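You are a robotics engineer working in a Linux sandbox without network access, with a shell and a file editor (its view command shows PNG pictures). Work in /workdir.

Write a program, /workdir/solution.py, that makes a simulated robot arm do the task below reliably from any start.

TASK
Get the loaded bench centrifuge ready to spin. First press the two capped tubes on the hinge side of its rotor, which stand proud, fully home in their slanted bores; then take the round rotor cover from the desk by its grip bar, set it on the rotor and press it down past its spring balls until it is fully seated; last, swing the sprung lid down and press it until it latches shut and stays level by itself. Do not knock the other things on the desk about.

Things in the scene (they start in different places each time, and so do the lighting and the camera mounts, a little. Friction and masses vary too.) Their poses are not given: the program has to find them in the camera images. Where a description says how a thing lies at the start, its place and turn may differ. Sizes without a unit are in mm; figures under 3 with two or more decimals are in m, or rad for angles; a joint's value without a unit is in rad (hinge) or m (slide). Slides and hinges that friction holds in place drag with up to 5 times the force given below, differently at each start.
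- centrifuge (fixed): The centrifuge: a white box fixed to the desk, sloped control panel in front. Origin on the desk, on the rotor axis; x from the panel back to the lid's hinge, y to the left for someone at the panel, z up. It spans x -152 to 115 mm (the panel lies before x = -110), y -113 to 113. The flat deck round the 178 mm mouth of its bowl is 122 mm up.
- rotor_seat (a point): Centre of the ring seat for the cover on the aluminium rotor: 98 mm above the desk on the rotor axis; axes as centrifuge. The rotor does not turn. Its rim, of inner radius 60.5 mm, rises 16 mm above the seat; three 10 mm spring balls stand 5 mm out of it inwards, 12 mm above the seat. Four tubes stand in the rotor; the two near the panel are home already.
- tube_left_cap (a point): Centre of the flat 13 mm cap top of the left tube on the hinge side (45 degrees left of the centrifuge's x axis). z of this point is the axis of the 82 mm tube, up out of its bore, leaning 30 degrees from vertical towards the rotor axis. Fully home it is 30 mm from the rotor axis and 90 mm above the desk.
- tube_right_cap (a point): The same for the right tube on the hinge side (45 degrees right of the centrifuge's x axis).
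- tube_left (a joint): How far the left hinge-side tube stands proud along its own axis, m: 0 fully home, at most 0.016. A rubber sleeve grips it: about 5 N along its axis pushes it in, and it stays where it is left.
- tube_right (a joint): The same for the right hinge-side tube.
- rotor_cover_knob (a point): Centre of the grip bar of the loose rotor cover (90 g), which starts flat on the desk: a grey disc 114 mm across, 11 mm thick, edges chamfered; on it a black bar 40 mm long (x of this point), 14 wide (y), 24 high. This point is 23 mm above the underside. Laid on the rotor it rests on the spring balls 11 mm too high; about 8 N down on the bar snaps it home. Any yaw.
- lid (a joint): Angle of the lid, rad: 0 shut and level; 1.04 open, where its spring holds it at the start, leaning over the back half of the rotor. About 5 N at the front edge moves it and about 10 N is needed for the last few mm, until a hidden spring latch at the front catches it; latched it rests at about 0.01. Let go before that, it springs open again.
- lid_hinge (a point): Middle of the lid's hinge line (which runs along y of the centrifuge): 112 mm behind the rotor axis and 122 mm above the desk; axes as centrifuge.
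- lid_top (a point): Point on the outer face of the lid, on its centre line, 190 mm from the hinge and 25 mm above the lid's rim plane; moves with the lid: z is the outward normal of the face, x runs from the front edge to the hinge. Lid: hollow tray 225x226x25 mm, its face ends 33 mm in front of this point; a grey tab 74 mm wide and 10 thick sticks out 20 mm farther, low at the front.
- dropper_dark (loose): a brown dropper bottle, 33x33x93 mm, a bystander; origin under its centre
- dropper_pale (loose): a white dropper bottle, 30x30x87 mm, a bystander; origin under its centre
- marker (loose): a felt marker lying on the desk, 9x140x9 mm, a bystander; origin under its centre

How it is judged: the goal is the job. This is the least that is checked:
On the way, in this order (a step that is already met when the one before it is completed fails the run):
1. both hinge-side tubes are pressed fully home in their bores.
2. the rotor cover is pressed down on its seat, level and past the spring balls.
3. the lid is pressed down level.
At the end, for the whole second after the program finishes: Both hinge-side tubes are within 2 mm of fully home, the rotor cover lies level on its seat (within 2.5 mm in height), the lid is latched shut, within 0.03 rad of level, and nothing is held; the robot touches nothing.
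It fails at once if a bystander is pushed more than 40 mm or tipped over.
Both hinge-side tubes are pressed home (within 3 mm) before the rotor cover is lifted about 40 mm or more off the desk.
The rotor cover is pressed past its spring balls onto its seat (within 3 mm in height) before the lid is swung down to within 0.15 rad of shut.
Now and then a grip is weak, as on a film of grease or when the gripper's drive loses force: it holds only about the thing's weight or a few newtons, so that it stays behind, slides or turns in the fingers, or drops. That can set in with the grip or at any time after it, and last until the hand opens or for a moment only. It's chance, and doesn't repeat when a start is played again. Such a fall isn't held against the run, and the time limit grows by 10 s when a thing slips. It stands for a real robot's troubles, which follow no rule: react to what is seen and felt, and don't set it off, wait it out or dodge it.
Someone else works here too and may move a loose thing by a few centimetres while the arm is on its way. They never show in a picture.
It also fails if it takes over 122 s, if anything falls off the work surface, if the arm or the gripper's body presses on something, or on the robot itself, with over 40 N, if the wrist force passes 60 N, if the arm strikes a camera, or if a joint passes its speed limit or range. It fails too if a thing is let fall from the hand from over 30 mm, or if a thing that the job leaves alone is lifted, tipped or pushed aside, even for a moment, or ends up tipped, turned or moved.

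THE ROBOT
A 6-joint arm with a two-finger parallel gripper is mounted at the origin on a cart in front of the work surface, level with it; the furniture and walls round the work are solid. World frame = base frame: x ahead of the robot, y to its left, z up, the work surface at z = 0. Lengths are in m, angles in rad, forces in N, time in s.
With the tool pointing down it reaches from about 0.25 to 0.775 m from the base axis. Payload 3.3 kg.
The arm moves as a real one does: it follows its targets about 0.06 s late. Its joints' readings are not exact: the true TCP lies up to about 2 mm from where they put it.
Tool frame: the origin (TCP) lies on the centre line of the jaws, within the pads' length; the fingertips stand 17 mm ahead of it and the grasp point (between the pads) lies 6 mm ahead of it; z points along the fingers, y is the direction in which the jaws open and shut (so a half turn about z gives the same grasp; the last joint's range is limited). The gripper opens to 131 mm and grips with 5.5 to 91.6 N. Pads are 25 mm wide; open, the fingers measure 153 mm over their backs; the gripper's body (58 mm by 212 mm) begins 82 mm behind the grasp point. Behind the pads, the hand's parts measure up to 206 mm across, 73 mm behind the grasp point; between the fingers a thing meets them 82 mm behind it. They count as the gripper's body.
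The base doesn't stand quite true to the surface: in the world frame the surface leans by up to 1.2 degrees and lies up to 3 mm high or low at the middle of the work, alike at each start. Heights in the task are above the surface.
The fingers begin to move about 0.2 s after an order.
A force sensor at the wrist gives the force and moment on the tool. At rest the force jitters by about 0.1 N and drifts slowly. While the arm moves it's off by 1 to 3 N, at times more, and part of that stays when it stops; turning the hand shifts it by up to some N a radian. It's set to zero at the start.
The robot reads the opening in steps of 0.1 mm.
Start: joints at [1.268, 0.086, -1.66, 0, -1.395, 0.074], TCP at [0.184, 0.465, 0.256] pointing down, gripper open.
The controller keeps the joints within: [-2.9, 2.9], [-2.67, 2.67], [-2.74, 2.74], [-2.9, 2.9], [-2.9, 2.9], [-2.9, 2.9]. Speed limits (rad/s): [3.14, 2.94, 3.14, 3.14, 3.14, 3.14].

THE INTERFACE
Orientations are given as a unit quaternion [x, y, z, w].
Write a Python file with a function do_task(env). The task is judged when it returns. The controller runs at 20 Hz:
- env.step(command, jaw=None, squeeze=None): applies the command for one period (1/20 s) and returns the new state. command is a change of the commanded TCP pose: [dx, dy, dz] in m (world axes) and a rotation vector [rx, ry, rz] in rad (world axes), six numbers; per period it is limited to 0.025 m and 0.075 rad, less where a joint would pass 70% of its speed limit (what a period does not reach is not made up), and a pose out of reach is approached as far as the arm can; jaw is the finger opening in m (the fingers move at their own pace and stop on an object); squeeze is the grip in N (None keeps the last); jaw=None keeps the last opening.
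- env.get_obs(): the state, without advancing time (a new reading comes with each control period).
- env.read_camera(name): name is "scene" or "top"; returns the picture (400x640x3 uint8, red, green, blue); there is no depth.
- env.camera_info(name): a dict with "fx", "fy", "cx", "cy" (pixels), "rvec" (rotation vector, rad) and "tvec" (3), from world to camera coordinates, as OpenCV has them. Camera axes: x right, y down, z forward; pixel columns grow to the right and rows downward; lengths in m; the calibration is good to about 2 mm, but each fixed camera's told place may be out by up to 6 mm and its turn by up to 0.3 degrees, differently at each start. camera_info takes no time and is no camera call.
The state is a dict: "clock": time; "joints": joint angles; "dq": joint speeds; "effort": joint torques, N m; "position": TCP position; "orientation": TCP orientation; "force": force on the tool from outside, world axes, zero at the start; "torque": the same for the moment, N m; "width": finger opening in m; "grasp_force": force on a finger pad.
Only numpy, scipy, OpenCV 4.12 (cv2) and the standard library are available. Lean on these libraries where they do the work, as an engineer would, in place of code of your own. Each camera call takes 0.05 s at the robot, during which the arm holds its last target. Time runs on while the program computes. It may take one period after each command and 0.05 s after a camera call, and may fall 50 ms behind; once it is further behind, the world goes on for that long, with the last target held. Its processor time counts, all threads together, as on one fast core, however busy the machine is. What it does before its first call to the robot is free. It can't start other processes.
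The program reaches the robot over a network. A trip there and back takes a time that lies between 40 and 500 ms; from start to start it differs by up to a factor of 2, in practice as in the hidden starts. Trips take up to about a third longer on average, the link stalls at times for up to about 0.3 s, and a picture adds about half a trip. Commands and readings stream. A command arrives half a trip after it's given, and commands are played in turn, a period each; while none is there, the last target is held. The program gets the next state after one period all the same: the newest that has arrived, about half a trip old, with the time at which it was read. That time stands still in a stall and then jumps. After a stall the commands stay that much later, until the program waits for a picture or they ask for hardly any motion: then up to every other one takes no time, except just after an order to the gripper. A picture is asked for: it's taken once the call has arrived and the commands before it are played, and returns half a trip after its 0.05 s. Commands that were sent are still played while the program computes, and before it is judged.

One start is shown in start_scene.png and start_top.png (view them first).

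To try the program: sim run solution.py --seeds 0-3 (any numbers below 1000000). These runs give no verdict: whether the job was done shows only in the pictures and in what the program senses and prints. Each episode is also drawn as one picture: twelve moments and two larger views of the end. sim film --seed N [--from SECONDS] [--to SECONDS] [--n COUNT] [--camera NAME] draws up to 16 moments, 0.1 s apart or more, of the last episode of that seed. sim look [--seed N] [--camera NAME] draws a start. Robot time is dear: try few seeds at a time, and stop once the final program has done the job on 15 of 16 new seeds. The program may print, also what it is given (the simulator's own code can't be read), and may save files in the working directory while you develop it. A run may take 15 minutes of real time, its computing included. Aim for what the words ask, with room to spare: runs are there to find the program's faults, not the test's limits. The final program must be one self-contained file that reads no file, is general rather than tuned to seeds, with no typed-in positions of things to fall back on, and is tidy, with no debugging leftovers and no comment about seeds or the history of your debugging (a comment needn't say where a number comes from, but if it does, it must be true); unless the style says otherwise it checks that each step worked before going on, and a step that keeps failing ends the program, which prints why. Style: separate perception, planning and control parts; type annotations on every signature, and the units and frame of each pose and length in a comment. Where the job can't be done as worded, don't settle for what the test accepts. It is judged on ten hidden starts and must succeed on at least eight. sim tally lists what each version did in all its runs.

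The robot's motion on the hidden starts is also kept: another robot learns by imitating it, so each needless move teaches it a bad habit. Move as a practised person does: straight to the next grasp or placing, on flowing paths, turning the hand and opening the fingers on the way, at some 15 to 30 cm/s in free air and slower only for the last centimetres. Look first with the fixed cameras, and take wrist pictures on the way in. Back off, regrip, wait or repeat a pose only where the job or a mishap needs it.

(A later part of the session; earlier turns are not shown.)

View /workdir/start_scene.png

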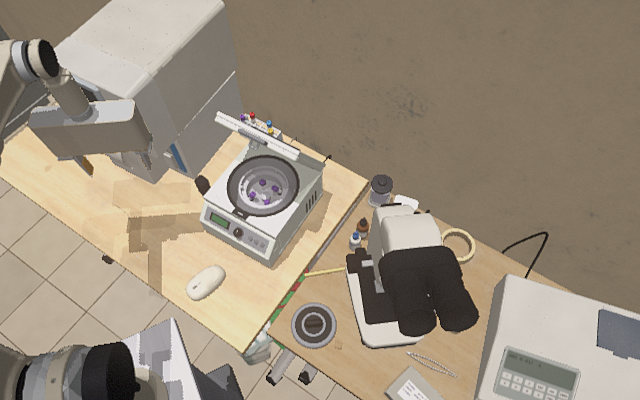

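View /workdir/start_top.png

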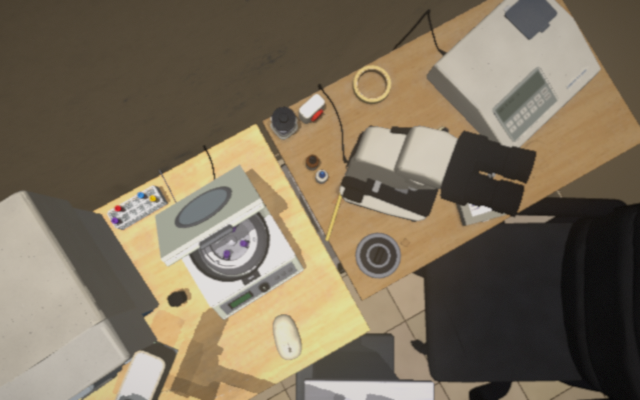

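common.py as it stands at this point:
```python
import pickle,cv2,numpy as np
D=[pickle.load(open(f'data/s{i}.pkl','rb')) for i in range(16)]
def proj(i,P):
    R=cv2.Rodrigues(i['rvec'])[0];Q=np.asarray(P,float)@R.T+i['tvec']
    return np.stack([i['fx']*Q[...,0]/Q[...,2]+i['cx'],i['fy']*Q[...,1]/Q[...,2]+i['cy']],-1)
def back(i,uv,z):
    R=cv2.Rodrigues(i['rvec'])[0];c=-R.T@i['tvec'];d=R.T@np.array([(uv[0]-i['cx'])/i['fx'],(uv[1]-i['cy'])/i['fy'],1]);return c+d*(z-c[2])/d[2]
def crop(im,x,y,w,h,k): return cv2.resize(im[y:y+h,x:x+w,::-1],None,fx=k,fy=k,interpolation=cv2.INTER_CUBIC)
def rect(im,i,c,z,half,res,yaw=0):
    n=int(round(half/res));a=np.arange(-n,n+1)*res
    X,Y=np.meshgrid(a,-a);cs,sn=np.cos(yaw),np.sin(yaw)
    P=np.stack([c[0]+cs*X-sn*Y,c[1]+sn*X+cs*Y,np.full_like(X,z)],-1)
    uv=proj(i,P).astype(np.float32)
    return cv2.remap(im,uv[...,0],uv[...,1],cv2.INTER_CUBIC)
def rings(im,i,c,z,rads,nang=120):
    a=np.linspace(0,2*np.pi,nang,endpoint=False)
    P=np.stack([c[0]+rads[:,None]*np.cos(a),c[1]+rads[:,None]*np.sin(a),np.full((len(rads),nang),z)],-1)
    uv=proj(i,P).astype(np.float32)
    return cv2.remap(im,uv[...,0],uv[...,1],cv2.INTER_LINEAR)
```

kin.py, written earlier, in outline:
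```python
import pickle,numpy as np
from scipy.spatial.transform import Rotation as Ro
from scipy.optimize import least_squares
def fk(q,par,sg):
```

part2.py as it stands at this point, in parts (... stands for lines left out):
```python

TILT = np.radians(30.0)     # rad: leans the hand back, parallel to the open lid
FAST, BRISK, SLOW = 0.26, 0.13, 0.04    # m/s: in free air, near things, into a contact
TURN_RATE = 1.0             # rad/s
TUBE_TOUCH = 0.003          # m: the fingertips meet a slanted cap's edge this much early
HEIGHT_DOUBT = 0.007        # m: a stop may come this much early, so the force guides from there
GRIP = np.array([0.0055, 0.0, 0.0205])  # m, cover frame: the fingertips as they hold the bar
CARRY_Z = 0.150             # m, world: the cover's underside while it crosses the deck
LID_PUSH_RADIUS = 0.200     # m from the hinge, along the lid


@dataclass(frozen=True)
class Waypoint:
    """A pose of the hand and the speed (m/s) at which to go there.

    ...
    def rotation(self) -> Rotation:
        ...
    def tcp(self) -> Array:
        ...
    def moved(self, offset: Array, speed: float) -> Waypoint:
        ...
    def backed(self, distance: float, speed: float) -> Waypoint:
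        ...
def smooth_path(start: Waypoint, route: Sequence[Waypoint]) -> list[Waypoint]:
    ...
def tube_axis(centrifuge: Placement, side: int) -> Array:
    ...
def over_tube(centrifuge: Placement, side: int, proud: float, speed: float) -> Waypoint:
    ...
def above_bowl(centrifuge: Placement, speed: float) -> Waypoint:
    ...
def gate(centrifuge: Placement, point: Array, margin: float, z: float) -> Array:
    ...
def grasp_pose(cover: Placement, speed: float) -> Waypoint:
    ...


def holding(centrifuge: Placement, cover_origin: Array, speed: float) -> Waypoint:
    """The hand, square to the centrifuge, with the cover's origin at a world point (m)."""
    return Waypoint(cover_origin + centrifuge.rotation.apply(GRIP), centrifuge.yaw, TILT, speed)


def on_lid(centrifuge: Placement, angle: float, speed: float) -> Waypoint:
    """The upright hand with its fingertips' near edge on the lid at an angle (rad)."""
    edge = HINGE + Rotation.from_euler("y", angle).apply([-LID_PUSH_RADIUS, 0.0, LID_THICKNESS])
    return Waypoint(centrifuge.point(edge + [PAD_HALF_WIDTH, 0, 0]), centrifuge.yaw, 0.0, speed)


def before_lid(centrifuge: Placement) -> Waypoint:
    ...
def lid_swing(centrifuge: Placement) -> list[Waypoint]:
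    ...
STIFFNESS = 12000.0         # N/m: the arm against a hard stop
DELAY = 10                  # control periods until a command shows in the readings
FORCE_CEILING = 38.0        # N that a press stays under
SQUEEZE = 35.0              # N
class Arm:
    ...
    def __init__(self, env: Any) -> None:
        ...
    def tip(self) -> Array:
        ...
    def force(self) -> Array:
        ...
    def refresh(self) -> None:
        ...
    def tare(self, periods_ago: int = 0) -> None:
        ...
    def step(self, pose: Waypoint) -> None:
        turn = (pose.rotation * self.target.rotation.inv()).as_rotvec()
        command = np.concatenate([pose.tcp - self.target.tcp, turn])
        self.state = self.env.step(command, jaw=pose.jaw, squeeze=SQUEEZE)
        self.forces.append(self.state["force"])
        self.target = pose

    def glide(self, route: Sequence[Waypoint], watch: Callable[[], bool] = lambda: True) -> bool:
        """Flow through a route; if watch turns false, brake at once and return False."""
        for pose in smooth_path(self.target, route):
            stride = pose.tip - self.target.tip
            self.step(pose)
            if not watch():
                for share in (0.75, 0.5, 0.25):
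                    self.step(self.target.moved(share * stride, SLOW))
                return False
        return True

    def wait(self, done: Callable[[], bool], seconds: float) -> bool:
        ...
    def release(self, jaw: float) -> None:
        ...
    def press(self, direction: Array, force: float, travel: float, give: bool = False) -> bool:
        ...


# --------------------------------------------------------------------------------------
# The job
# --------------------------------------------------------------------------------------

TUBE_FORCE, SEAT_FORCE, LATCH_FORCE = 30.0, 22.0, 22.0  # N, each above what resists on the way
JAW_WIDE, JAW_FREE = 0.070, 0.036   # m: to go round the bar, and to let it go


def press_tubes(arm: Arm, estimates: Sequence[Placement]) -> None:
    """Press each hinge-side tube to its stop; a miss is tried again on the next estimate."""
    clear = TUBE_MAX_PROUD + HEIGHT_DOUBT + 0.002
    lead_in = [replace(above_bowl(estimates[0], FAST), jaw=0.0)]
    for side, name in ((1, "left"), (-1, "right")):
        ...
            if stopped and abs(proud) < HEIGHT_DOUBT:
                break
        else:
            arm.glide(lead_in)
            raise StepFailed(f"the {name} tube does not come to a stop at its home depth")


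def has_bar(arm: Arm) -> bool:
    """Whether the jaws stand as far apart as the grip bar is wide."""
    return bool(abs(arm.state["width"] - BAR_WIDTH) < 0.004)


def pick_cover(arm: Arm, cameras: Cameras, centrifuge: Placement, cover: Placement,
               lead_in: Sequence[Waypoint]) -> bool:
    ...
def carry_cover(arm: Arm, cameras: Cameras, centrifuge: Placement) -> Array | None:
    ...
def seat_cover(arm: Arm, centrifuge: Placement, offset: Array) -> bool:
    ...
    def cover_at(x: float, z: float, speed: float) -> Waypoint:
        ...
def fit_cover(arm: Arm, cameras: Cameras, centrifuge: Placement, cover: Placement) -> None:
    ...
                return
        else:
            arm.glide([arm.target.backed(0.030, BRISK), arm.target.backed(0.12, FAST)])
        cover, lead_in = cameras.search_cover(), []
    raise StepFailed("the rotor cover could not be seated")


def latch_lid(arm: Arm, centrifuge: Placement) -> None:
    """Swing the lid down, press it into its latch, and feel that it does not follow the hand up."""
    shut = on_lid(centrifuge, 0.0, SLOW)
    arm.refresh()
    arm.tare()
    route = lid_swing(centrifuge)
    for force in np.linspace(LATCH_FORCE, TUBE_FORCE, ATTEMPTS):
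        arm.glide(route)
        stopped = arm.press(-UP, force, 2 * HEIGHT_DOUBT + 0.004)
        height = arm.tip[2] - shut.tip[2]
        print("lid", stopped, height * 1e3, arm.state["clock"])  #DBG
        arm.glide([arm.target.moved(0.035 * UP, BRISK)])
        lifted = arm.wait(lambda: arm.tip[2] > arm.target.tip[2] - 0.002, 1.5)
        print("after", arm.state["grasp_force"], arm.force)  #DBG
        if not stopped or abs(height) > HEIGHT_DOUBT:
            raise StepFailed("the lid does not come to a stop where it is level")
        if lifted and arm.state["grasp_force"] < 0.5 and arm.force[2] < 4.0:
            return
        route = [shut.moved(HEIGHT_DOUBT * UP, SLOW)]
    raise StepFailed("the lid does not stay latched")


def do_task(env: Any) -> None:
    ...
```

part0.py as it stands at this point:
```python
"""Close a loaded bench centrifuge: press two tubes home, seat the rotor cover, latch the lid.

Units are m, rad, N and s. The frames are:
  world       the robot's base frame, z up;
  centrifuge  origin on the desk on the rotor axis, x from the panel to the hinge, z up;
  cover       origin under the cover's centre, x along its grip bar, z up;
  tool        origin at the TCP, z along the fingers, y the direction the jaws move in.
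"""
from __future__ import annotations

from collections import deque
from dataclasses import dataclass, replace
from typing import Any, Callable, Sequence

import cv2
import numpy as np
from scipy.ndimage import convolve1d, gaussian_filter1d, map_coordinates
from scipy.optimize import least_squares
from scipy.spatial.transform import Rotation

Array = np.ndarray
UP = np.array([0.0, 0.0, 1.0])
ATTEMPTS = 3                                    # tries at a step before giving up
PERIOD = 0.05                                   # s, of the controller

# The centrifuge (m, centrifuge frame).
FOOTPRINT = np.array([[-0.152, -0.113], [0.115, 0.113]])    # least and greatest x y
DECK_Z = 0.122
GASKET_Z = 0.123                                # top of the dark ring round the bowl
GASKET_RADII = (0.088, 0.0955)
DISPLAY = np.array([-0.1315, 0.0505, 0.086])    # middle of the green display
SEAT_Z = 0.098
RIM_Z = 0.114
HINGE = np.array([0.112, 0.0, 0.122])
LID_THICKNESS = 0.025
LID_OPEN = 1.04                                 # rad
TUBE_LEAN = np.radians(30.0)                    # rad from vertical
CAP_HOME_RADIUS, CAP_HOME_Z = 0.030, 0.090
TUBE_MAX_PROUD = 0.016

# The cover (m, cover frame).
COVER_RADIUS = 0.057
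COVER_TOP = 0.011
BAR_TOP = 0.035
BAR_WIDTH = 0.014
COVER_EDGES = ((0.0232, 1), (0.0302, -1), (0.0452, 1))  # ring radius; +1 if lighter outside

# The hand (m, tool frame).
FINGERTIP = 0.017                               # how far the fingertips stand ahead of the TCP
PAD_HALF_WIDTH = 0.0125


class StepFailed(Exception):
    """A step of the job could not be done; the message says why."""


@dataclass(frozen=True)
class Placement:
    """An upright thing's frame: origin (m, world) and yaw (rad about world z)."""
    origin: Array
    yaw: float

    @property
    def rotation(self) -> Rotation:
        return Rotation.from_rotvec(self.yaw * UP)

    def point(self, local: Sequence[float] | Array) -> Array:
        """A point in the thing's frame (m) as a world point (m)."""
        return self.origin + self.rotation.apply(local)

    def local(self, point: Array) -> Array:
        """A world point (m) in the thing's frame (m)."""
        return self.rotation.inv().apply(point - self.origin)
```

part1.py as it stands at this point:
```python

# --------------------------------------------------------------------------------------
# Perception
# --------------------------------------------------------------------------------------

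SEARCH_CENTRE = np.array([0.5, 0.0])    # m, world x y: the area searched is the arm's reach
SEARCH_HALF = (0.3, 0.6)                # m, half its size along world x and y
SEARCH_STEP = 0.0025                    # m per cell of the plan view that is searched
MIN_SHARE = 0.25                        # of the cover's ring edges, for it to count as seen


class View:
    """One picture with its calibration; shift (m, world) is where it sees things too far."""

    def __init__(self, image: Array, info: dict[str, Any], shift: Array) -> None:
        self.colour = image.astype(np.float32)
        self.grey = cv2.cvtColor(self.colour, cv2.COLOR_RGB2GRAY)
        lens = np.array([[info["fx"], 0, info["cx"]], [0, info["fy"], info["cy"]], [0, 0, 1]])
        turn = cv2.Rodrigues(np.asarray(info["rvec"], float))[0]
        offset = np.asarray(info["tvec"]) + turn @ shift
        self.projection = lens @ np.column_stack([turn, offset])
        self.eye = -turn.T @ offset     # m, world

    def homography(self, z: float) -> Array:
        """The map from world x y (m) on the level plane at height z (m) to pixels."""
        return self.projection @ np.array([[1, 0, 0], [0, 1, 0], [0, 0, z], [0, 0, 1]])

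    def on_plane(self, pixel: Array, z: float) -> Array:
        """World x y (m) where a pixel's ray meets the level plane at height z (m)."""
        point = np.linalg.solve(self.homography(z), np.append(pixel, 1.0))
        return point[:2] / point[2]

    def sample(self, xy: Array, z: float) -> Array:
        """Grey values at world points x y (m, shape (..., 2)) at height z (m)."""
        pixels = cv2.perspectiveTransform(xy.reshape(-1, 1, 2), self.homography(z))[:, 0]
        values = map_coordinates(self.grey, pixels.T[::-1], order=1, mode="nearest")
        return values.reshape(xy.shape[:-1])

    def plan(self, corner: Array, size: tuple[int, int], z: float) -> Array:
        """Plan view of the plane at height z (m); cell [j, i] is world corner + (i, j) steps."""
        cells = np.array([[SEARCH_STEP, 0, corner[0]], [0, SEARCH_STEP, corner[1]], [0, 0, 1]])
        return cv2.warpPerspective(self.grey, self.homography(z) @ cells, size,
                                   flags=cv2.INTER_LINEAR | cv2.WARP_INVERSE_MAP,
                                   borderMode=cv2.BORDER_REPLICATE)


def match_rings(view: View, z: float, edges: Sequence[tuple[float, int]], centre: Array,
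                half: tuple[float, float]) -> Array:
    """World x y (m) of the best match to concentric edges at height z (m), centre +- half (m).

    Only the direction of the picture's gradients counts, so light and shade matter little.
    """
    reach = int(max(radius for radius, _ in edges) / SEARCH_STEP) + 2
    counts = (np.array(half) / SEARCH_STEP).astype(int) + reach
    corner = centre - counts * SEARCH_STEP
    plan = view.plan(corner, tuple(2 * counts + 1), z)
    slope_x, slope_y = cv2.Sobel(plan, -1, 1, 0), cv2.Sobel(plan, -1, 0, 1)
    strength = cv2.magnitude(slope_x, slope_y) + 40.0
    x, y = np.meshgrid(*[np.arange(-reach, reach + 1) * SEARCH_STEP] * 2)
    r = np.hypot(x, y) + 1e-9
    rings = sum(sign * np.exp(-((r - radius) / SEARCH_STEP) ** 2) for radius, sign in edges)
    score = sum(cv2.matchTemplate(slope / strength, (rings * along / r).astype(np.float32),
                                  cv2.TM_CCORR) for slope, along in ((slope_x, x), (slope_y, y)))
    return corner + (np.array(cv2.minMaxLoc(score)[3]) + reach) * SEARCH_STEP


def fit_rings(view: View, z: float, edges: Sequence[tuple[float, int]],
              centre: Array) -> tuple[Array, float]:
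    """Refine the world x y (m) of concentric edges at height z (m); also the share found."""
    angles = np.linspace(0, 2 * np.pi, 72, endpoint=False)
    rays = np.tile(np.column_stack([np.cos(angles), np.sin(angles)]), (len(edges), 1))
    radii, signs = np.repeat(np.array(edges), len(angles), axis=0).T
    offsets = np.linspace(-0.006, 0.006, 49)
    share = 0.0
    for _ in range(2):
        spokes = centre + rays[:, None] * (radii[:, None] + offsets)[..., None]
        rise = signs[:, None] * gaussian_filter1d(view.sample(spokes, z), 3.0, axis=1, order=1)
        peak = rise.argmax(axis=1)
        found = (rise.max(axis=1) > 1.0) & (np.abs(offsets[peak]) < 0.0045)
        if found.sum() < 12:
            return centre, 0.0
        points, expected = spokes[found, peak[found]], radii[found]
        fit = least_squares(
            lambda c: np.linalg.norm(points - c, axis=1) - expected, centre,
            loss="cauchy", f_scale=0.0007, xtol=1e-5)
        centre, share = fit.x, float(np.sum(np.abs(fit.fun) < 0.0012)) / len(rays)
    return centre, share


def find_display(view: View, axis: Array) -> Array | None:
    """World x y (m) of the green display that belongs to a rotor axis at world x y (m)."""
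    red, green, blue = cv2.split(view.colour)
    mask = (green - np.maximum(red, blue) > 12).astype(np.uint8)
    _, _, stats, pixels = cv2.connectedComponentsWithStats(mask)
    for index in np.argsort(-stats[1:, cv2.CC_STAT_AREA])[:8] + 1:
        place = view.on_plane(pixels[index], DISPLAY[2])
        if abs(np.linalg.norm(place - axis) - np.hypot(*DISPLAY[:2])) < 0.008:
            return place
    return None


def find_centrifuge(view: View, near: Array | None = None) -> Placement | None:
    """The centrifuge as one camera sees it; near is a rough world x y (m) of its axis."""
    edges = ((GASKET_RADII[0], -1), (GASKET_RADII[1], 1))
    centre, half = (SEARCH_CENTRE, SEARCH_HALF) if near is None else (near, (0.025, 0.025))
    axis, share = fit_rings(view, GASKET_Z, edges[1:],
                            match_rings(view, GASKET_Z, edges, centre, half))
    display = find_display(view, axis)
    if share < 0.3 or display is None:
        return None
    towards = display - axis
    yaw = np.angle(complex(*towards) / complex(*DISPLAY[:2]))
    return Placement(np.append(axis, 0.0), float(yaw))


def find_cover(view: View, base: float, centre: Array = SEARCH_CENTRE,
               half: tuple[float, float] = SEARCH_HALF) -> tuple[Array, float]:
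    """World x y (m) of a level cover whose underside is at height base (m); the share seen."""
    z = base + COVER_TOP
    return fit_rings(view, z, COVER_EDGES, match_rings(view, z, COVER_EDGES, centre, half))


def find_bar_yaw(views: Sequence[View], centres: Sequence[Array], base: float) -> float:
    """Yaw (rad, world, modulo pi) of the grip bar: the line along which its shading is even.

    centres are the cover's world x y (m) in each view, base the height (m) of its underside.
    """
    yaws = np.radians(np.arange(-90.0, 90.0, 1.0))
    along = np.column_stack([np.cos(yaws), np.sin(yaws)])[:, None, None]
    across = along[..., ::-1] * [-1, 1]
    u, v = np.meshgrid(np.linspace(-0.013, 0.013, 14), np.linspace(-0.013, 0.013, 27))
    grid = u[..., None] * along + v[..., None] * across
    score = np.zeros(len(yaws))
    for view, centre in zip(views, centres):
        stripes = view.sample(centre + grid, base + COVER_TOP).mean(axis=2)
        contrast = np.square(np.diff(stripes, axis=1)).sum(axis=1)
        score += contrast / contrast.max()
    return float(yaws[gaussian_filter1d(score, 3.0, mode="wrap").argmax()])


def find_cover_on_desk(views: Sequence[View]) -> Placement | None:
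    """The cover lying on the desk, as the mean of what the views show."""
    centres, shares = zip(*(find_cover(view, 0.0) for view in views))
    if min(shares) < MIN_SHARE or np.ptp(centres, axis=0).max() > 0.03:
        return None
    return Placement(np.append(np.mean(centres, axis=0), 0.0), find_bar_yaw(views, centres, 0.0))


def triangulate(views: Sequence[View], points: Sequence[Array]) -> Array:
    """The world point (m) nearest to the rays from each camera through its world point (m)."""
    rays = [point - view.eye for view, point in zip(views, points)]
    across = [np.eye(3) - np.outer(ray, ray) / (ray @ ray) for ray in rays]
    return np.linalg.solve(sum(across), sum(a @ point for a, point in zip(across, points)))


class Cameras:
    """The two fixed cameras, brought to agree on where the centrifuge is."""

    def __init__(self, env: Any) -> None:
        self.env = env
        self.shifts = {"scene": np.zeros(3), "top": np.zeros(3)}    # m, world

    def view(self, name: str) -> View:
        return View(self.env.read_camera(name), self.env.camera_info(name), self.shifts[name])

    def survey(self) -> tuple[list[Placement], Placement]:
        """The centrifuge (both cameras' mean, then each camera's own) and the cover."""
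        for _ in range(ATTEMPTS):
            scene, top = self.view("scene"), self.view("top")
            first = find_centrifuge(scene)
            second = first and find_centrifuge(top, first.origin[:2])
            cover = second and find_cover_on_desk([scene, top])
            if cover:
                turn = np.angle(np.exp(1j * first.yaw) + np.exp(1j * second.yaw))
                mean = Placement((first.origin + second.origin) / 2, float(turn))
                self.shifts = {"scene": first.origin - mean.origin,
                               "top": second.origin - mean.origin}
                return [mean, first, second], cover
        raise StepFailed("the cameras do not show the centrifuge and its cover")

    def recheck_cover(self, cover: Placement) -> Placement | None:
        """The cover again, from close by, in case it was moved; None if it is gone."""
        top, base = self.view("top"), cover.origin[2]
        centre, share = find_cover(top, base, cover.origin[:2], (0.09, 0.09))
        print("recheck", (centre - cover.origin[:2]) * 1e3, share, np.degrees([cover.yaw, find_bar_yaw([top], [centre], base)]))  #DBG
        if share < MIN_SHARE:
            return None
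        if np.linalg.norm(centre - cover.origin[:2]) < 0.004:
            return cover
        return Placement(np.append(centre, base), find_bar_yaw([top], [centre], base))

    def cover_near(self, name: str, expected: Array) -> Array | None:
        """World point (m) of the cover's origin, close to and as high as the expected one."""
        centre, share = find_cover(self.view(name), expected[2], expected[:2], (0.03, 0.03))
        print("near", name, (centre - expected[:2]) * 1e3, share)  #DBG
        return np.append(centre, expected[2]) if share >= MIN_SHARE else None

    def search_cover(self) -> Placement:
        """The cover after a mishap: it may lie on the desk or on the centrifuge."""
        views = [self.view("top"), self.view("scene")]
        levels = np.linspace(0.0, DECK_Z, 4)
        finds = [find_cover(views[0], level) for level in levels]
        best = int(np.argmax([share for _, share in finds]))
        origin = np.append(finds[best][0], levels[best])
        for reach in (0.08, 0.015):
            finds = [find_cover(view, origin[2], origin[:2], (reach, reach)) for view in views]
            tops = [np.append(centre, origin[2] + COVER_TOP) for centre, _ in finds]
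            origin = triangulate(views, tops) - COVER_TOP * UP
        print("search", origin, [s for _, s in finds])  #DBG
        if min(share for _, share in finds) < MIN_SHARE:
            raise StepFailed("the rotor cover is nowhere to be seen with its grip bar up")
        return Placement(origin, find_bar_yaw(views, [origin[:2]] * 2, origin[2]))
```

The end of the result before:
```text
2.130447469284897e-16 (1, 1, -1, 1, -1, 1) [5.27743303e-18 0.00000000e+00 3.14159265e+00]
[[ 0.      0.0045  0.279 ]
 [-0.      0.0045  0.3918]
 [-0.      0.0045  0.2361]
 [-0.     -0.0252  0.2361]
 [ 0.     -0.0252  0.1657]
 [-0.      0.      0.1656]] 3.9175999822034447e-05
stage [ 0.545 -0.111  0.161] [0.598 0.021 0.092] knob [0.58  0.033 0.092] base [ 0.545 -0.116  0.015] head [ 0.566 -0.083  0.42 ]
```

```bash
cd /workdir; python3 -c "
from common import *
o=[]
for s,c in((14,(.5246,-.063)),(1,(.517,-.007)),(10,(.502,-.087)),(15,(.51,-.048))):
    d=D[s];o.append(np.vstack([rect(d[n][0],d[n+'_info'],c,.011,.12,.0005)[...,::-1] for n in('scene','top')]))
cv2.imwrite('z.png',np.hstack(o))"
```

View /workdir/z.png

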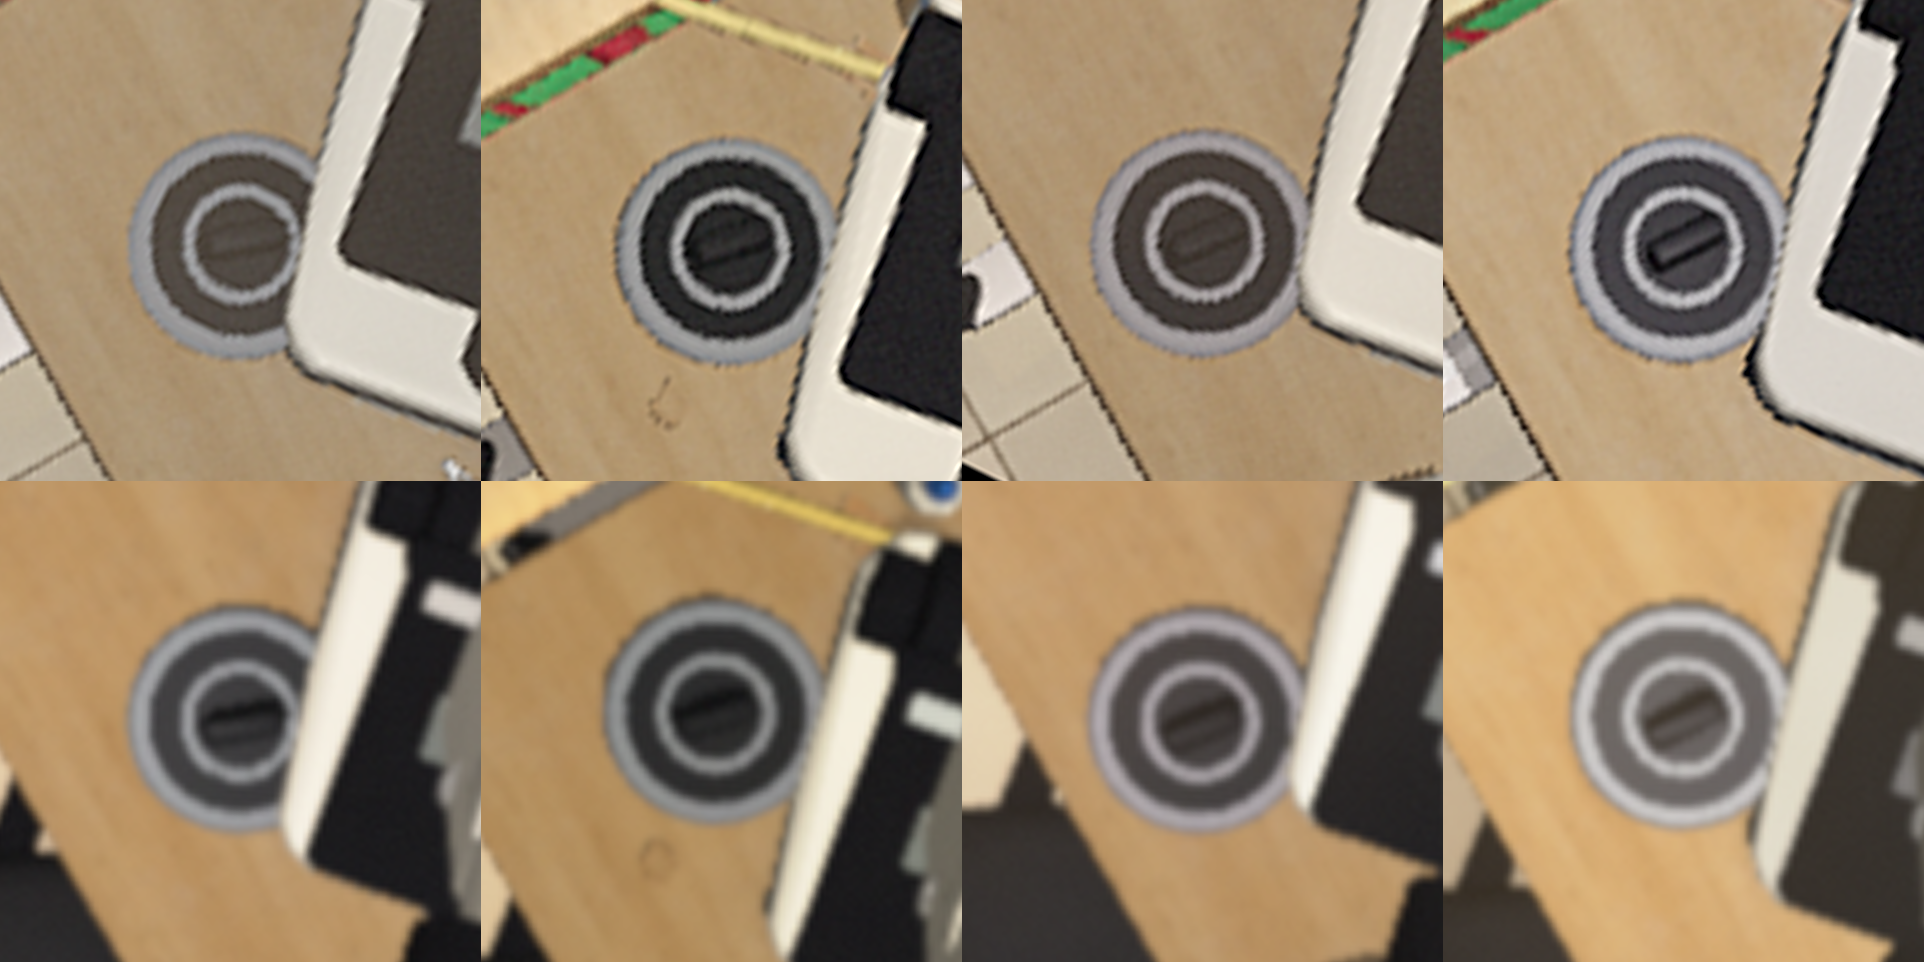

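```bash
cd /workdir; python3 - <<'E'
s=open('part2.py').read()
def rep(a,b):
    global s
    assert s.count(a)==1,a
    s=s.replace(a,b)
def between(a,b,new):
    global s
    i=s.index(a);j=s.index(b,i);s=s[:i]+new+s[j:]
rep('''def on_lid(''','''def over_centrifuge(centrifuge: Placement, point: Array, margin: float) -> bool:
    """Whether a world point (m) is within a margin (m) of the box, seen from above."""
    place = centrifuge.local(point)[:2]
    return bool(np.all((FOOTPRINT[0] - margin < place) & (place < FOOTPRINT[1] + margin)))


def body_is_clear(centrifuge: Placement, pose: Waypoint) -> bool:
    """Whether the lowest edge of the gripper's body stays off the centrifuge's box."""
    edge = pose.tip + pose.rotation.apply(np.linspace(BODY_CORNER * [1, -1, 1], BODY_CORNER, 15))
    return not any(point[2] < DECK_Z and over_centrifuge(centrifuge, point, 0.003)
                   for point in edge)


def fetch_route(centrifuge: Placement, start: Waypoint, cover: Placement) -> list[Waypoint]:
    """From a pose clear of the rotor to just short of the cover, opening the jaws."""
    hover = replace(grasp_pose(cover, FAST).backed(0.055, FAST), jaw=JAW_WIDE)
    if hover.tip[2] > DECK_Z or not over_centrifuge(centrifuge, start.tip, 0.02):
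        return [hover]
    edge = gate(centrifuge, hover.tip, 0.02, DECK_Z + 0.045)
    return [Waypoint(edge, (start.yaw + hover.yaw) / 2, TILT), hover]


def carry_route(centrifuge: Placement, grasp: Waypoint) -> list[Waypoint]:
    """Back out the way the hand came, rise clear of the deck, and stop short of the lid."""
    ready = holding(centrifuge, centrifuge.point(READY), FAST)
    if grasp.tip[2] > DECK_Z / 2:
        return [grasp.moved((ready.tip[2] - grasp.tip[2]) * UP, BRISK), replace(ready, speed=BRISK)]
    lift = grasp.backed(0.040, BRISK)
    edge = gate(centrifuge, lift.tip, COVER_RADIUS + 0.02, ready.tip[2])
    return [lift, Waypoint(edge, (lift.yaw + ready.yaw) / 2, TILT), ready]


def out_of_sight(centrifuge: Placement, start: Waypoint) -> list[Waypoint]:
    """Draw the empty hand back so that both cameras see what lies below it."""
    if not over_centrifuge(centrifuge, start.tip, 0.02):
        return [start.moved(0.03 * UP, BRISK), start.moved([-0.04, 0.0, 0.07], FAST)]
    aside = Waypoint(centrifuge.point([-0.125, 0.040, 0.260]), centrifuge.yaw, TILT / 2)
    return [start.backed(0.030, BRISK), aside]


def on_lid(''')
rep('''CARRY_Z = 0.150             # m, world: the cover's underside while it crosses the deck
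''','''READY = np.array([-0.050, 0.0, 0.150])  # m, centrifuge frame: the cover's origin before it goes in
JAW_WIDE, JAW_FREE = 0.070, 0.036       # m: to go round the bar, and to let it go
''')
rep('''JAW_WIDE, JAW_FREE = 0.070, 0.036   # m: to go round the bar, and to let it go
''','')
between('def has_bar','def latch_lid','''def jaws_empty(arm: Arm) -> bool:
    """Whether the jaws have shut on nothing."""
    return bool(arm.state["width"] < BAR_WIDTH / 3)


def holds_something(arm: Arm) -> bool:
    return not jaws_empty(arm) and bool(arm.state["grasp_force"] > 0.1)


def pick_cover(arm: Arm, cameras: Cameras, centrifuge: Placement, cover: Placement,
               lead_in: Sequence[Waypoint]) -> bool:
    """Go to the cover, look whether it still lies there, and grip its bar."""
    if not body_is_clear(centrifuge, grasp_pose(cover, SLOW)):
        raise StepFailed("the rotor cover lies too close beside the centrifuge for the hand")
    arm.glide([*lead_in, *fetch_route(centrifuge, [arm.target, *lead_in][-1], cover)])
    seen = cameras.recheck_cover(cover)
    if seen is None:
        return False
    grasp = grasp_pose(seen, 2 * SLOW)
    arm.glide([grasp.backed(0.030, BRISK), grasp.backed(0.003, 2 * SLOW), replace(grasp, jaw=0.0)])
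    return arm.wait(lambda: holds_something(arm) and arm.state["width"] < BAR_WIDTH + 0.004, 1.6)


def carry_cover(arm: Arm, cameras: Cameras, centrifuge: Placement) -> Array | None:
    """Bring the cover to the bowl; the offset (m, world) from the fingertips to its origin."""
    if not arm.glide(carry_route(centrifuge, arm.target), lambda: jaws_empty(arm)):
        return None
    expected = centrifuge.point(READY)
    seen = cameras.cover_near("top", expected)
    arm.refresh()
    if not holds_something(arm):
        return None
    return (expected if seen is None else seen) - arm.tip


def seat_cover(arm: Arm, centrifuge: Placement, offset: Array) -> bool:
    """Lower the cover, held at an offset (m, world) from the fingertips, and press it home."""
    def cover_at(x: float, z: float, speed: float) -> Waypoint:
        return Waypoint(centrifuge.point([x, 0.0, z]) - offset, centrifuge.yaw, TILT, speed)

    arm.tare()
    route = [cover_at(-0.012, READY[2] - 0.004, BRISK), cover_at(0.0, RIM_Z + 0.022, BRISK),
             cover_at(0.0, RIM_Z + HEIGHT_DOUBT, SLOW)]
    if not arm.glide(route, lambda: jaws_empty(arm)):
        return False
    stopped = arm.press(-UP, SEAT_FORCE, 0.045, give=True)
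    print("seat", stopped, centrifuge.local(arm.tip + offset) * 1e3, arm.state["clock"])  #DBG
    return stopped


def fit_cover(arm: Arm, cameras: Cameras, centrifuge: Placement, cover: Placement) -> None:
    """Fetch the cover and seat it, picking it up again wherever a slip leaves it."""
    seat = centrifuge.point(SEAT_Z * UP)
    lead_in = [over_tube(centrifuge, -1, TUBE_MAX_PROUD, 2 * SLOW), above_bowl(centrifuge, FAST)]
    for attempt in range(ATTEMPTS + 1):
        if attempt:
            print("The cover is not on its seat; looking for it.")
            cover, lead_in = cameras.search_cover(), []
        gripped = pick_cover(arm, cameras, centrifuge, cover, lead_in)
        print("grip", gripped, arm.state["width"], arm.state["clock"])  #DBG
        offset = carry_cover(arm, cameras, centrifuge) if gripped else None
        pressed = offset is not None and seat_cover(arm, centrifuge, offset)
        arm.release(JAW_FREE if gripped else JAW_WIDE)
        if not pressed:
            arm.glide(out_of_sight(centrifuge, arm.target))
            continue
        arm.glide([arm.target.backed(0.030, BRISK), before_lid(centrifuge)])
        seen = cameras.cover_near("scene", seat)    # a cover left too high appears shifted
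        if seen is not None and np.linalg.norm(seen - seat) < 0.003:
            return
    raise StepFailed("the rotor cover could not be seated")


''')
rep('''watch: Callable[[], bool] = lambda: True) -> bool:
        """Flow through a route; if watch turns false, brake at once and return False."""''','''abort: Callable[[], bool] = lambda: False) -> bool:
        """Flow through a route; if abort turns true, brake at once and return False."""''')
rep('if not watch():','if abort():')
open('part2.py','w').write(s)

s=open('part0.py').read()
rep('''PAD_HALF_WIDTH = 0.0125
''','''PAD_HALF_WIDTH = 0.0125
BODY_CORNER = np.array([-0.029, 0.106, -0.088])  # of the gripper's body, from the fingertips
''')
open('part0.py','w').write(s)

s=open('part1.py').read()
between('''        views = [self.view("top"), self.view("scene")]''','''        for reach in''','''        views = [self.view("top"), self.view("scene")]
        guesses = [(*find_cover(view, level), level)
                   for view in views for level in (0.0, DECK_Z / 2, RIM_Z)]
        centre, _, level = max(guesses, key=lambda guess: guess[1])
        origin = np.append(centre, level)
''')
rep('(0.08, 0.015)','(0.05, 0.015)')
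rep('''        return Placement(origin, find_bar_yaw(views, [origin[:2]] * 2, origin[2]))
''','''        yaw = find_bar_yaw(views, [origin[:2]] * 2, origin[2])
        origin[2] = max(0.0, origin[2] + 0.003)     # rather grip high than strike the disc
        return Placement(origin, yaw)
''')
rep('''        if np.linalg.norm(centre - cover.origin[:2]) < 0.004:
            return cover
        return Placement(np.append(centre, base), find_bar_yaw([top], [centre], base))
''','''        moved = np.linalg.norm(centre - cover.origin[:2]) > 0.005
        yaw = find_bar_yaw([top], [centre], base) if moved else cover.yaw
        return Placement(np.append(centre, base), yaw)
''')
open('part1.py','w').write(s)
E
cat > t2.py <<'E'
import pickle,itertools
exec(''.join(open(f'part{k}.py').read() for k in range(3)))
from kin import fk
par,sg=pickle.load(open('kin.pkl','rb'))
def ik(w,q):
    p,R=w.tcp,w.rotation
    for _ in range(3):
        P,O=fk(q+np.vstack([np.zeros(6),np.eye(6)*1e-5]),par,sg);e=np.c_[p-P,(R*O.inv()).as_rotvec()]
        q=q+np.linalg.lstsq((e[0]-e[1:]).T/1e-5,e[0],rcond=None)[0]
    return q,np.abs(e[0]).max()
def run(st,route,q):
    Q=[];E=0
    for w in smooth_path(st,route): q,e=ik(w,q);Q.append(q);E=max(E,e)
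    Q=np.array(Q);return route[-1],q,f"v{np.abs(np.diff(Q,axis=0)).max()*20/3.14:.2f} J3 {Q[:,2].min():.2f},{Q[:,2].max():.2f} J5 {Q[:,4].max():.2f} J46 {np.abs(Q[:,[3,5]]).max():.1f}"+(' ERR' if E>1e-3 else '')
for ce in((.455,.30,15),(.555,.355,40)):
  c=Placement(np.array([*ce[:2],0]),np.radians(ce[2]))
  w=Waypoint(np.array([.184,.465,.238]),1.19,0);q=np.array([1.268,.086,-1.66,0,-1.395,.074])
  w0,q0,a=run(w,[above_bowl(c,FAST)],q);print(ce,a)
  w,q,a=run(w0,[before_lid(c),*lid_swing(c)],q0);print(' lid',a)
  w,q,a=run(w0,out_of_sight(c,w0),q0);print(' aside',a)
  for x,y,yaw in itertools.product((.42,.45,.52),(-.1,.02),(-40,-15,0,15,40)):
    k=Placement(np.array([x,y,0]),np.radians(yaw))
    w,q,a=run(w0,fetch_route(c,w0,k),q0);w,q,_=run(w,[grasp_pose(k,BRISK)],q);w,q,b=run(w,carry_route(c,w),q)
    print('  ',x,y,yaw,a,'|',b,body_is_clear(c,grasp_pose(k,0)))
E
python3 t2.py
```

```text
(0.455, 0.3, 15) v0.33 J3 -2.22,-1.66 J5 -0.72 J46 0.9
 lid v0.42 J3 -2.22,-1.17 J5 -0.72 J46 0.9
 aside v0.33 J3 -2.22,-1.98 J5 -0.72 J46 0.9
   0.42 -0.1 -40 v0.25 J3 -2.57,-2.22 J5 -0.63 J46 1.4 | v0.18 J3 -2.57,-2.26 J5 -0.45 J46 1.6 True
   0.42 -0.1 -15 v0.25 J3 -2.61,-2.22 J5 -0.44 J46 0.9 | v0.22 J3 -2.60,-2.26 J5 -0.22 J46 0.9 True
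   0.42 -0.1 0 v0.47 J3 -2.55,-2.22 J5 -0.49 J46 0.9 | v0.43 J3 -2.54,-2.26 J5 -0.32 J46 0.9 True
   0.42 -0.1 15 v0.52 J3 -2.48,-2.22 J5 -0.62 J46 1.1 | v0.50 J3 -2.46,-2.26 J5 -0.51 J46 1.3 True
   0.42 -0.1 40 v0.67 J3 -2.37,-2.22 J5 -0.66 J46 1.7 | v0.64 J3 -2.36,-2.23 J5 -0.68 J46 1.8 True
   0.42 0.02 -40 v0.28 J3 -2.48,-2.22 J5 -0.72 J46 1.8 | v0.45 J3 -2.49,-2.26 J5 -0.64 J46 1.9 True
   0.42 0.02 -15 v0.14 J3 -2.63,-2.22 J5 -0.56 J46 1.2 | v0.32 J3 -2.63,-2.26 J5 -0.35 J46 1.4 True
   0.42 0.02 0 v0.19 J3 -2.64,-2.22 J5 -0.46 J46 0.9 | v0.25 J3 -2.63,-2.26 J5 -0.23 J46 0.9 True
   0.42 0.02 15 v0.47 J3 -2.56,-2.22 J5 -0.50 J46 0.9 | v0.40 J3 -2.55,-2.26 J5 -0.31 J46 0.9 True
   0.42 0.02 40 v0.66 J3 -2.41,-2.22 J5 -0.67 J46 1.4 | v0.64 J3 -2.40,-2.26 J5 -0.62 J46 1.5 True
   0.45 -0.1 -40 v0.25 J3 -2.50,-2.22 J5 -0.60 J46 1.4 | v0.17 J3 -2.49,-2.26 J5 -0.44 J46 1.6 True
   0.45 -0.1 -15 v0.24 J3 -2.54,-2.22 J5 -0.40 J46 0.9 | v0.21 J3 -2.53,-2.26 J5 -0.20 J46 0.9 True
   0.45 -0.1 0 v0.44 J3 -2.49,-2.22 J5 -0.45 J46 0.9 | v0.40 J3 -2.48,-2.26 J5 -0.30 J46 0.9 True
   0.45 -0.1 15 v0.50 J3 -2.43,-2.22 J5 -0.59 J46 1.1 | v0.47 J3 -2.41,-2.26 J5 -0.48 J46 1.2 True
   0.45 -0.1 40 v0.68 J3 -2.33,-2.17 J5 -0.66 J46 1.7 | v0.64 J3 -2.34,-2.17 J5 -0.68 J46 1.7 True
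   0.45 0.02 -40 v0.27 J3 -2.41,-2.22 J5 -0.72 J46 1.8 | v0.44 J3 -2.42,-2.26 J5 -0.62 J46 1.9 True
   0.45 0.02 -15 v0.15 J3 -2.56,-2.22 J5 -0.51 J46 1.1 | v0.32 J3 -2.56,-2.26 J5 -0.33 J46 1.4 True
   0.45 0.02 0 v0.19 J3 -2.57,-2.22 J5 -0.41 J46 0.9 | v0.25 J3 -2.56,-2.26 J5 -0.21 J46 0.9 True
   0.45 0.02 15 v0.47 J3 -2.49,-2.22 J5 -0.46 J46 0.9 | v0.40 J3 -2.48,-2.26 J5 -0.30 J46 0.9 True
   0.45 0.02 40 v0.68 J3 -2.35,-2.22 J5 -0.66 J46 1.4 | v0.64 J3 -2.34,-2.26 J5 -0.61 J46 1.5 True
   0.52 -0.1 -40 v0.23 J3 -2.33,-2.22 J5 -0.57 J46 1.4 | v0.16 J3 -2.33,-2.26 J5 -0.45 J46 1.6 True
   0.52 -0.1 -15 v0.20 J3 -2.39,-2.22 J5 -0.35 J46 0.9 | v0.20 J3 -2.38,-2.26 J5 -0.21 J46 0.9 True
   0.52 -0.1 0 v0.37 J3 -2.37,-2.22 J5 -0.40 J46 0.9 | v0.33 J3 -2.35,-2.25 J5 -0.28 J46 0.9 True
   0.52 -0.1 15 v0.44 J3 -2.33,-2.21 J5 -0.54 J46 1.0 | v0.42 J3 -2.31,-2.17 J5 -0.46 J46 1.1 True
   0.52 -0.1 40 v0.68 J3 -2.27,-2.02 J5 -0.64 J46 1.6 | v0.62 J3 -2.30,-2.01 J5 -0.66 J46 1.6 True
   0.52 0.02 -40 v0.23 J3 -2.26,-2.22 J5 -0.72 J46 1.7 | v0.39 J3 -2.27,-2.25 J5 -0.60 J46 1.8 True
   0.52 0.02 -15 v0.16 J3 -2.40,-2.22 J5 -0.45 J46 1.1 | v0.30 J3 -2.39,-2.26 J5 -0.31 J46 1.3 True
   0.52 0.02 0 v0.19 J3 -2.39,-2.22 J5 -0.35 J46 0.9 | v0.23 J3 -2.38,-2.26 J5 -0.20 J46 0.9 True
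   0.52 0.02 15 v0.43 J3 -2.33,-2.22 J5 -0.42 J46 0.9 | v0.38 J3 -2.31,-2.26 J5 -0.30 J46 0.9 True
   0.52 0.02 40 v0.68 J3 -2.26,-2.15 J5 -0.63 J46 1.4 | v0.61 J3 -2.29,-2.12 J5 -0.60 J46 1.4 True
(0.555, 0.355, 40) v0.18 J3 -1.92,-1.66 J5 -0.64 J46 0.2
 lid v0.56 J3 -1.92,-0.64 J5 -0.64 J46 0.2
 aside v0.35 J3 -1.92,-1.80 J5 -0.64 J46 0.2
   0.42 -0.1 -40 v0.50 J3 -2.57,-1.92 J5 -0.61 J46 1.4 | v0.33 J3 -2.57,-1.96 J5 -0.45 J46 1.6 True
   0.42 -0.1 -15 v0.29 J3 -2.61,-1.92 J5 -0.44 J46 0.5 | v0.18 J3 -2.60,-1.96 J5 -0.22 J46 0.5 True
   0.42 -0.1 0 v0.28 J3 -2.53,-1.92 J5 -0.49 J46 0.5 | v0.21 J3 -2.52,-1.96 J5 -0.32 J46 0.6 True
   0.42 -0.1 15 v0.32 J3 -2.43,-1.92 J5 -0.63 J46 1.1 | v0.30 J3 -2.42,-1.96 J5 -0.51 J46 1.3 True
   0.42 -0.1 40 v0.30 J3 -2.27,-1.92 J5 -0.64 J46 1.7 | v0.30 J3 -2.26,-1.96 J5 -0.63 J46 1.8 True
   0.42 0.02 -40 v0.55 J3 -2.48,-1.92 J5 -0.61 J46 1.8 | v0.52 J3 -2.49,-1.96 J5 -0.61 J46 1.9 True
   0.42 0.02 -15 v0.36 J3 -2.63,-1.92 J5 -0.56 J46 1.2 | v0.48 J3 -2.63,-1.96 J5 -0.35 J46 1.4 True
   0.42 0.02 0 v0.20 J3 -2.64,-1.92 J5 -0.46 J46 0.5 | v0.27 J3 -2.63,-1.96 J5 -0.23 J46 0.6 True
   0.42 0.02 15 v0.20 J3 -2.56,-1.92 J5 -0.50 J46 0.4 | v0.17 J3 -2.55,-1.96 J5 -0.31 J46 0.6 True
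   0.42 0.02 40 v0.34 J3 -2.39,-1.92 J5 -0.64 J46 1.4 | v0.34 J3 -2.38,-1.96 J5 -0.62 J46 1.5 True
   0.45 -0.1 -40 v0.47 J3 -2.50,-1.92 J5 -0.60 J46 1.4 | v0.36 J3 -2.49,-1.96 J5 -0.44 J46 1.6 True
   0.45 -0.1 -15 v0.25 J3 -2.54,-1.92 J5 -0.40 J46 0.5 | v0.16 J3 -2.53,-1.96 J5 -0.20 J46 0.6 True
   0.45 -0.1 0 v0.24 J3 -2.46,-1.92 J5 -0.45 J46 0.5 | v0.17 J3 -2.45,-1.96 J5 -0.30 J46 0.6 True
   0.45 -0.1 15 v0.29 J3 -2.37,-1.92 J5 -0.61 J46 1.1 | v0.26 J3 -2.36,-1.96 J5 -0.48 J46 1.2 True
   0.45 -0.1 40 v0.29 J3 -2.21,-1.92 J5 -0.64 J46 1.7 | v0.29 J3 -2.20,-1.96 J5 -0.63 J46 1.7 True
   0.45 0.02 -40 v0.52 J3 -2.41,-1.92 J5 -0.61 J46 1.8 | v0.55 J3 -2.42,-1.96 J5 -0.61 J46 1.9 True
   0.45 0.02 -15 v0.31 J3 -2.56,-1.92 J5 -0.51 J46 1.1 | v0.59 J3 -2.56,-1.96 J5 -0.33 J46 1.4 True
   0.45 0.02 0 v0.16 J3 -2.57,-1.92 J5 -0.41 J46 0.4 | v0.35 J3 -2.55,-1.96 J5 -0.21 J46 0.6 True
   0.45 0.02 15 v0.18 J3 -2.49,-1.92 J5 -0.46 J46 0.5 | v0.18 J3 -2.47,-1.96 J5 -0.30 J46 0.6 True
   0.45 0.02 40 v0.33 J3 -2.32,-1.92 J5 -0.64 J46 1.4 | v0.32 J3 -2.31,-1.96 J5 -0.61 J46 1.5 True
   0.52 -0.1 -40 v0.46 J3 -2.32,-1.92 J5 -0.57 J46 1.4 | v0.38 J3 -2.32,-1.96 J5 -0.45 J46 1.6 True
   0.52 -0.1 -15 v0.24 J3 -2.38,-1.92 J5 -0.35 J46 0.5 | v0.23 J3 -2.36,-1.96 J5 -0.21 J46 0.6 True
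   0.52 -0.1 0 v0.18 J3 -2.31,-1.92 J5 -0.40 J46 0.4 | v0.16 J3 -2.29,-1.96 J5 -0.28 J46 0.5 True
   0.52 -0.1 15 v0.25 J3 -2.23,-1.92 J5 -0.57 J46 1.0 | v0.21 J3 -2.21,-1.96 J5 -0.46 J46 1.1 True
   0.52 -0.1 40 v0.28 J3 -2.09,-1.92 J5 -0.64 J46 1.6 | v0.27 J3 -2.07,-1.96 J5 -0.63 J46 1.6 True
   0.52 0.02 -40 v0.47 J3 -2.26,-1.92 J5 -0.61 J46 1.7 | v0.63 J3 -2.29,-1.96 J5 -0.60 J46 1.8 True
   0.52 0.02 -15 v0.41 J3 -2.40,-1.92 J5 -0.45 J46 1.1 | v0.80 J3 -2.39,-1.96 J5 -0.31 J46 1.3 True
   0.52 0.02 0 v0.20 J3 -2.39,-1.92 J5 -0.35 J46 0.4 | v0.50 J3 -2.37,-1.96 J5 -0.20 J46 0.5 True
   0.52 0.02 15 v0.15 J3 -2.32,-1.92 J5 -0.42 J46 0.5 | v0.22 J3 -2.29,-1.96 J5 -0.30 J46 0.6 True
   0.52 0.02 40 v0.30 J3 -2.15,-1.92 J5 -0.64 J46 1.4 | v0.27 J3 -2.14,-1.96 J5 -0.60 J46 1.4 True
```

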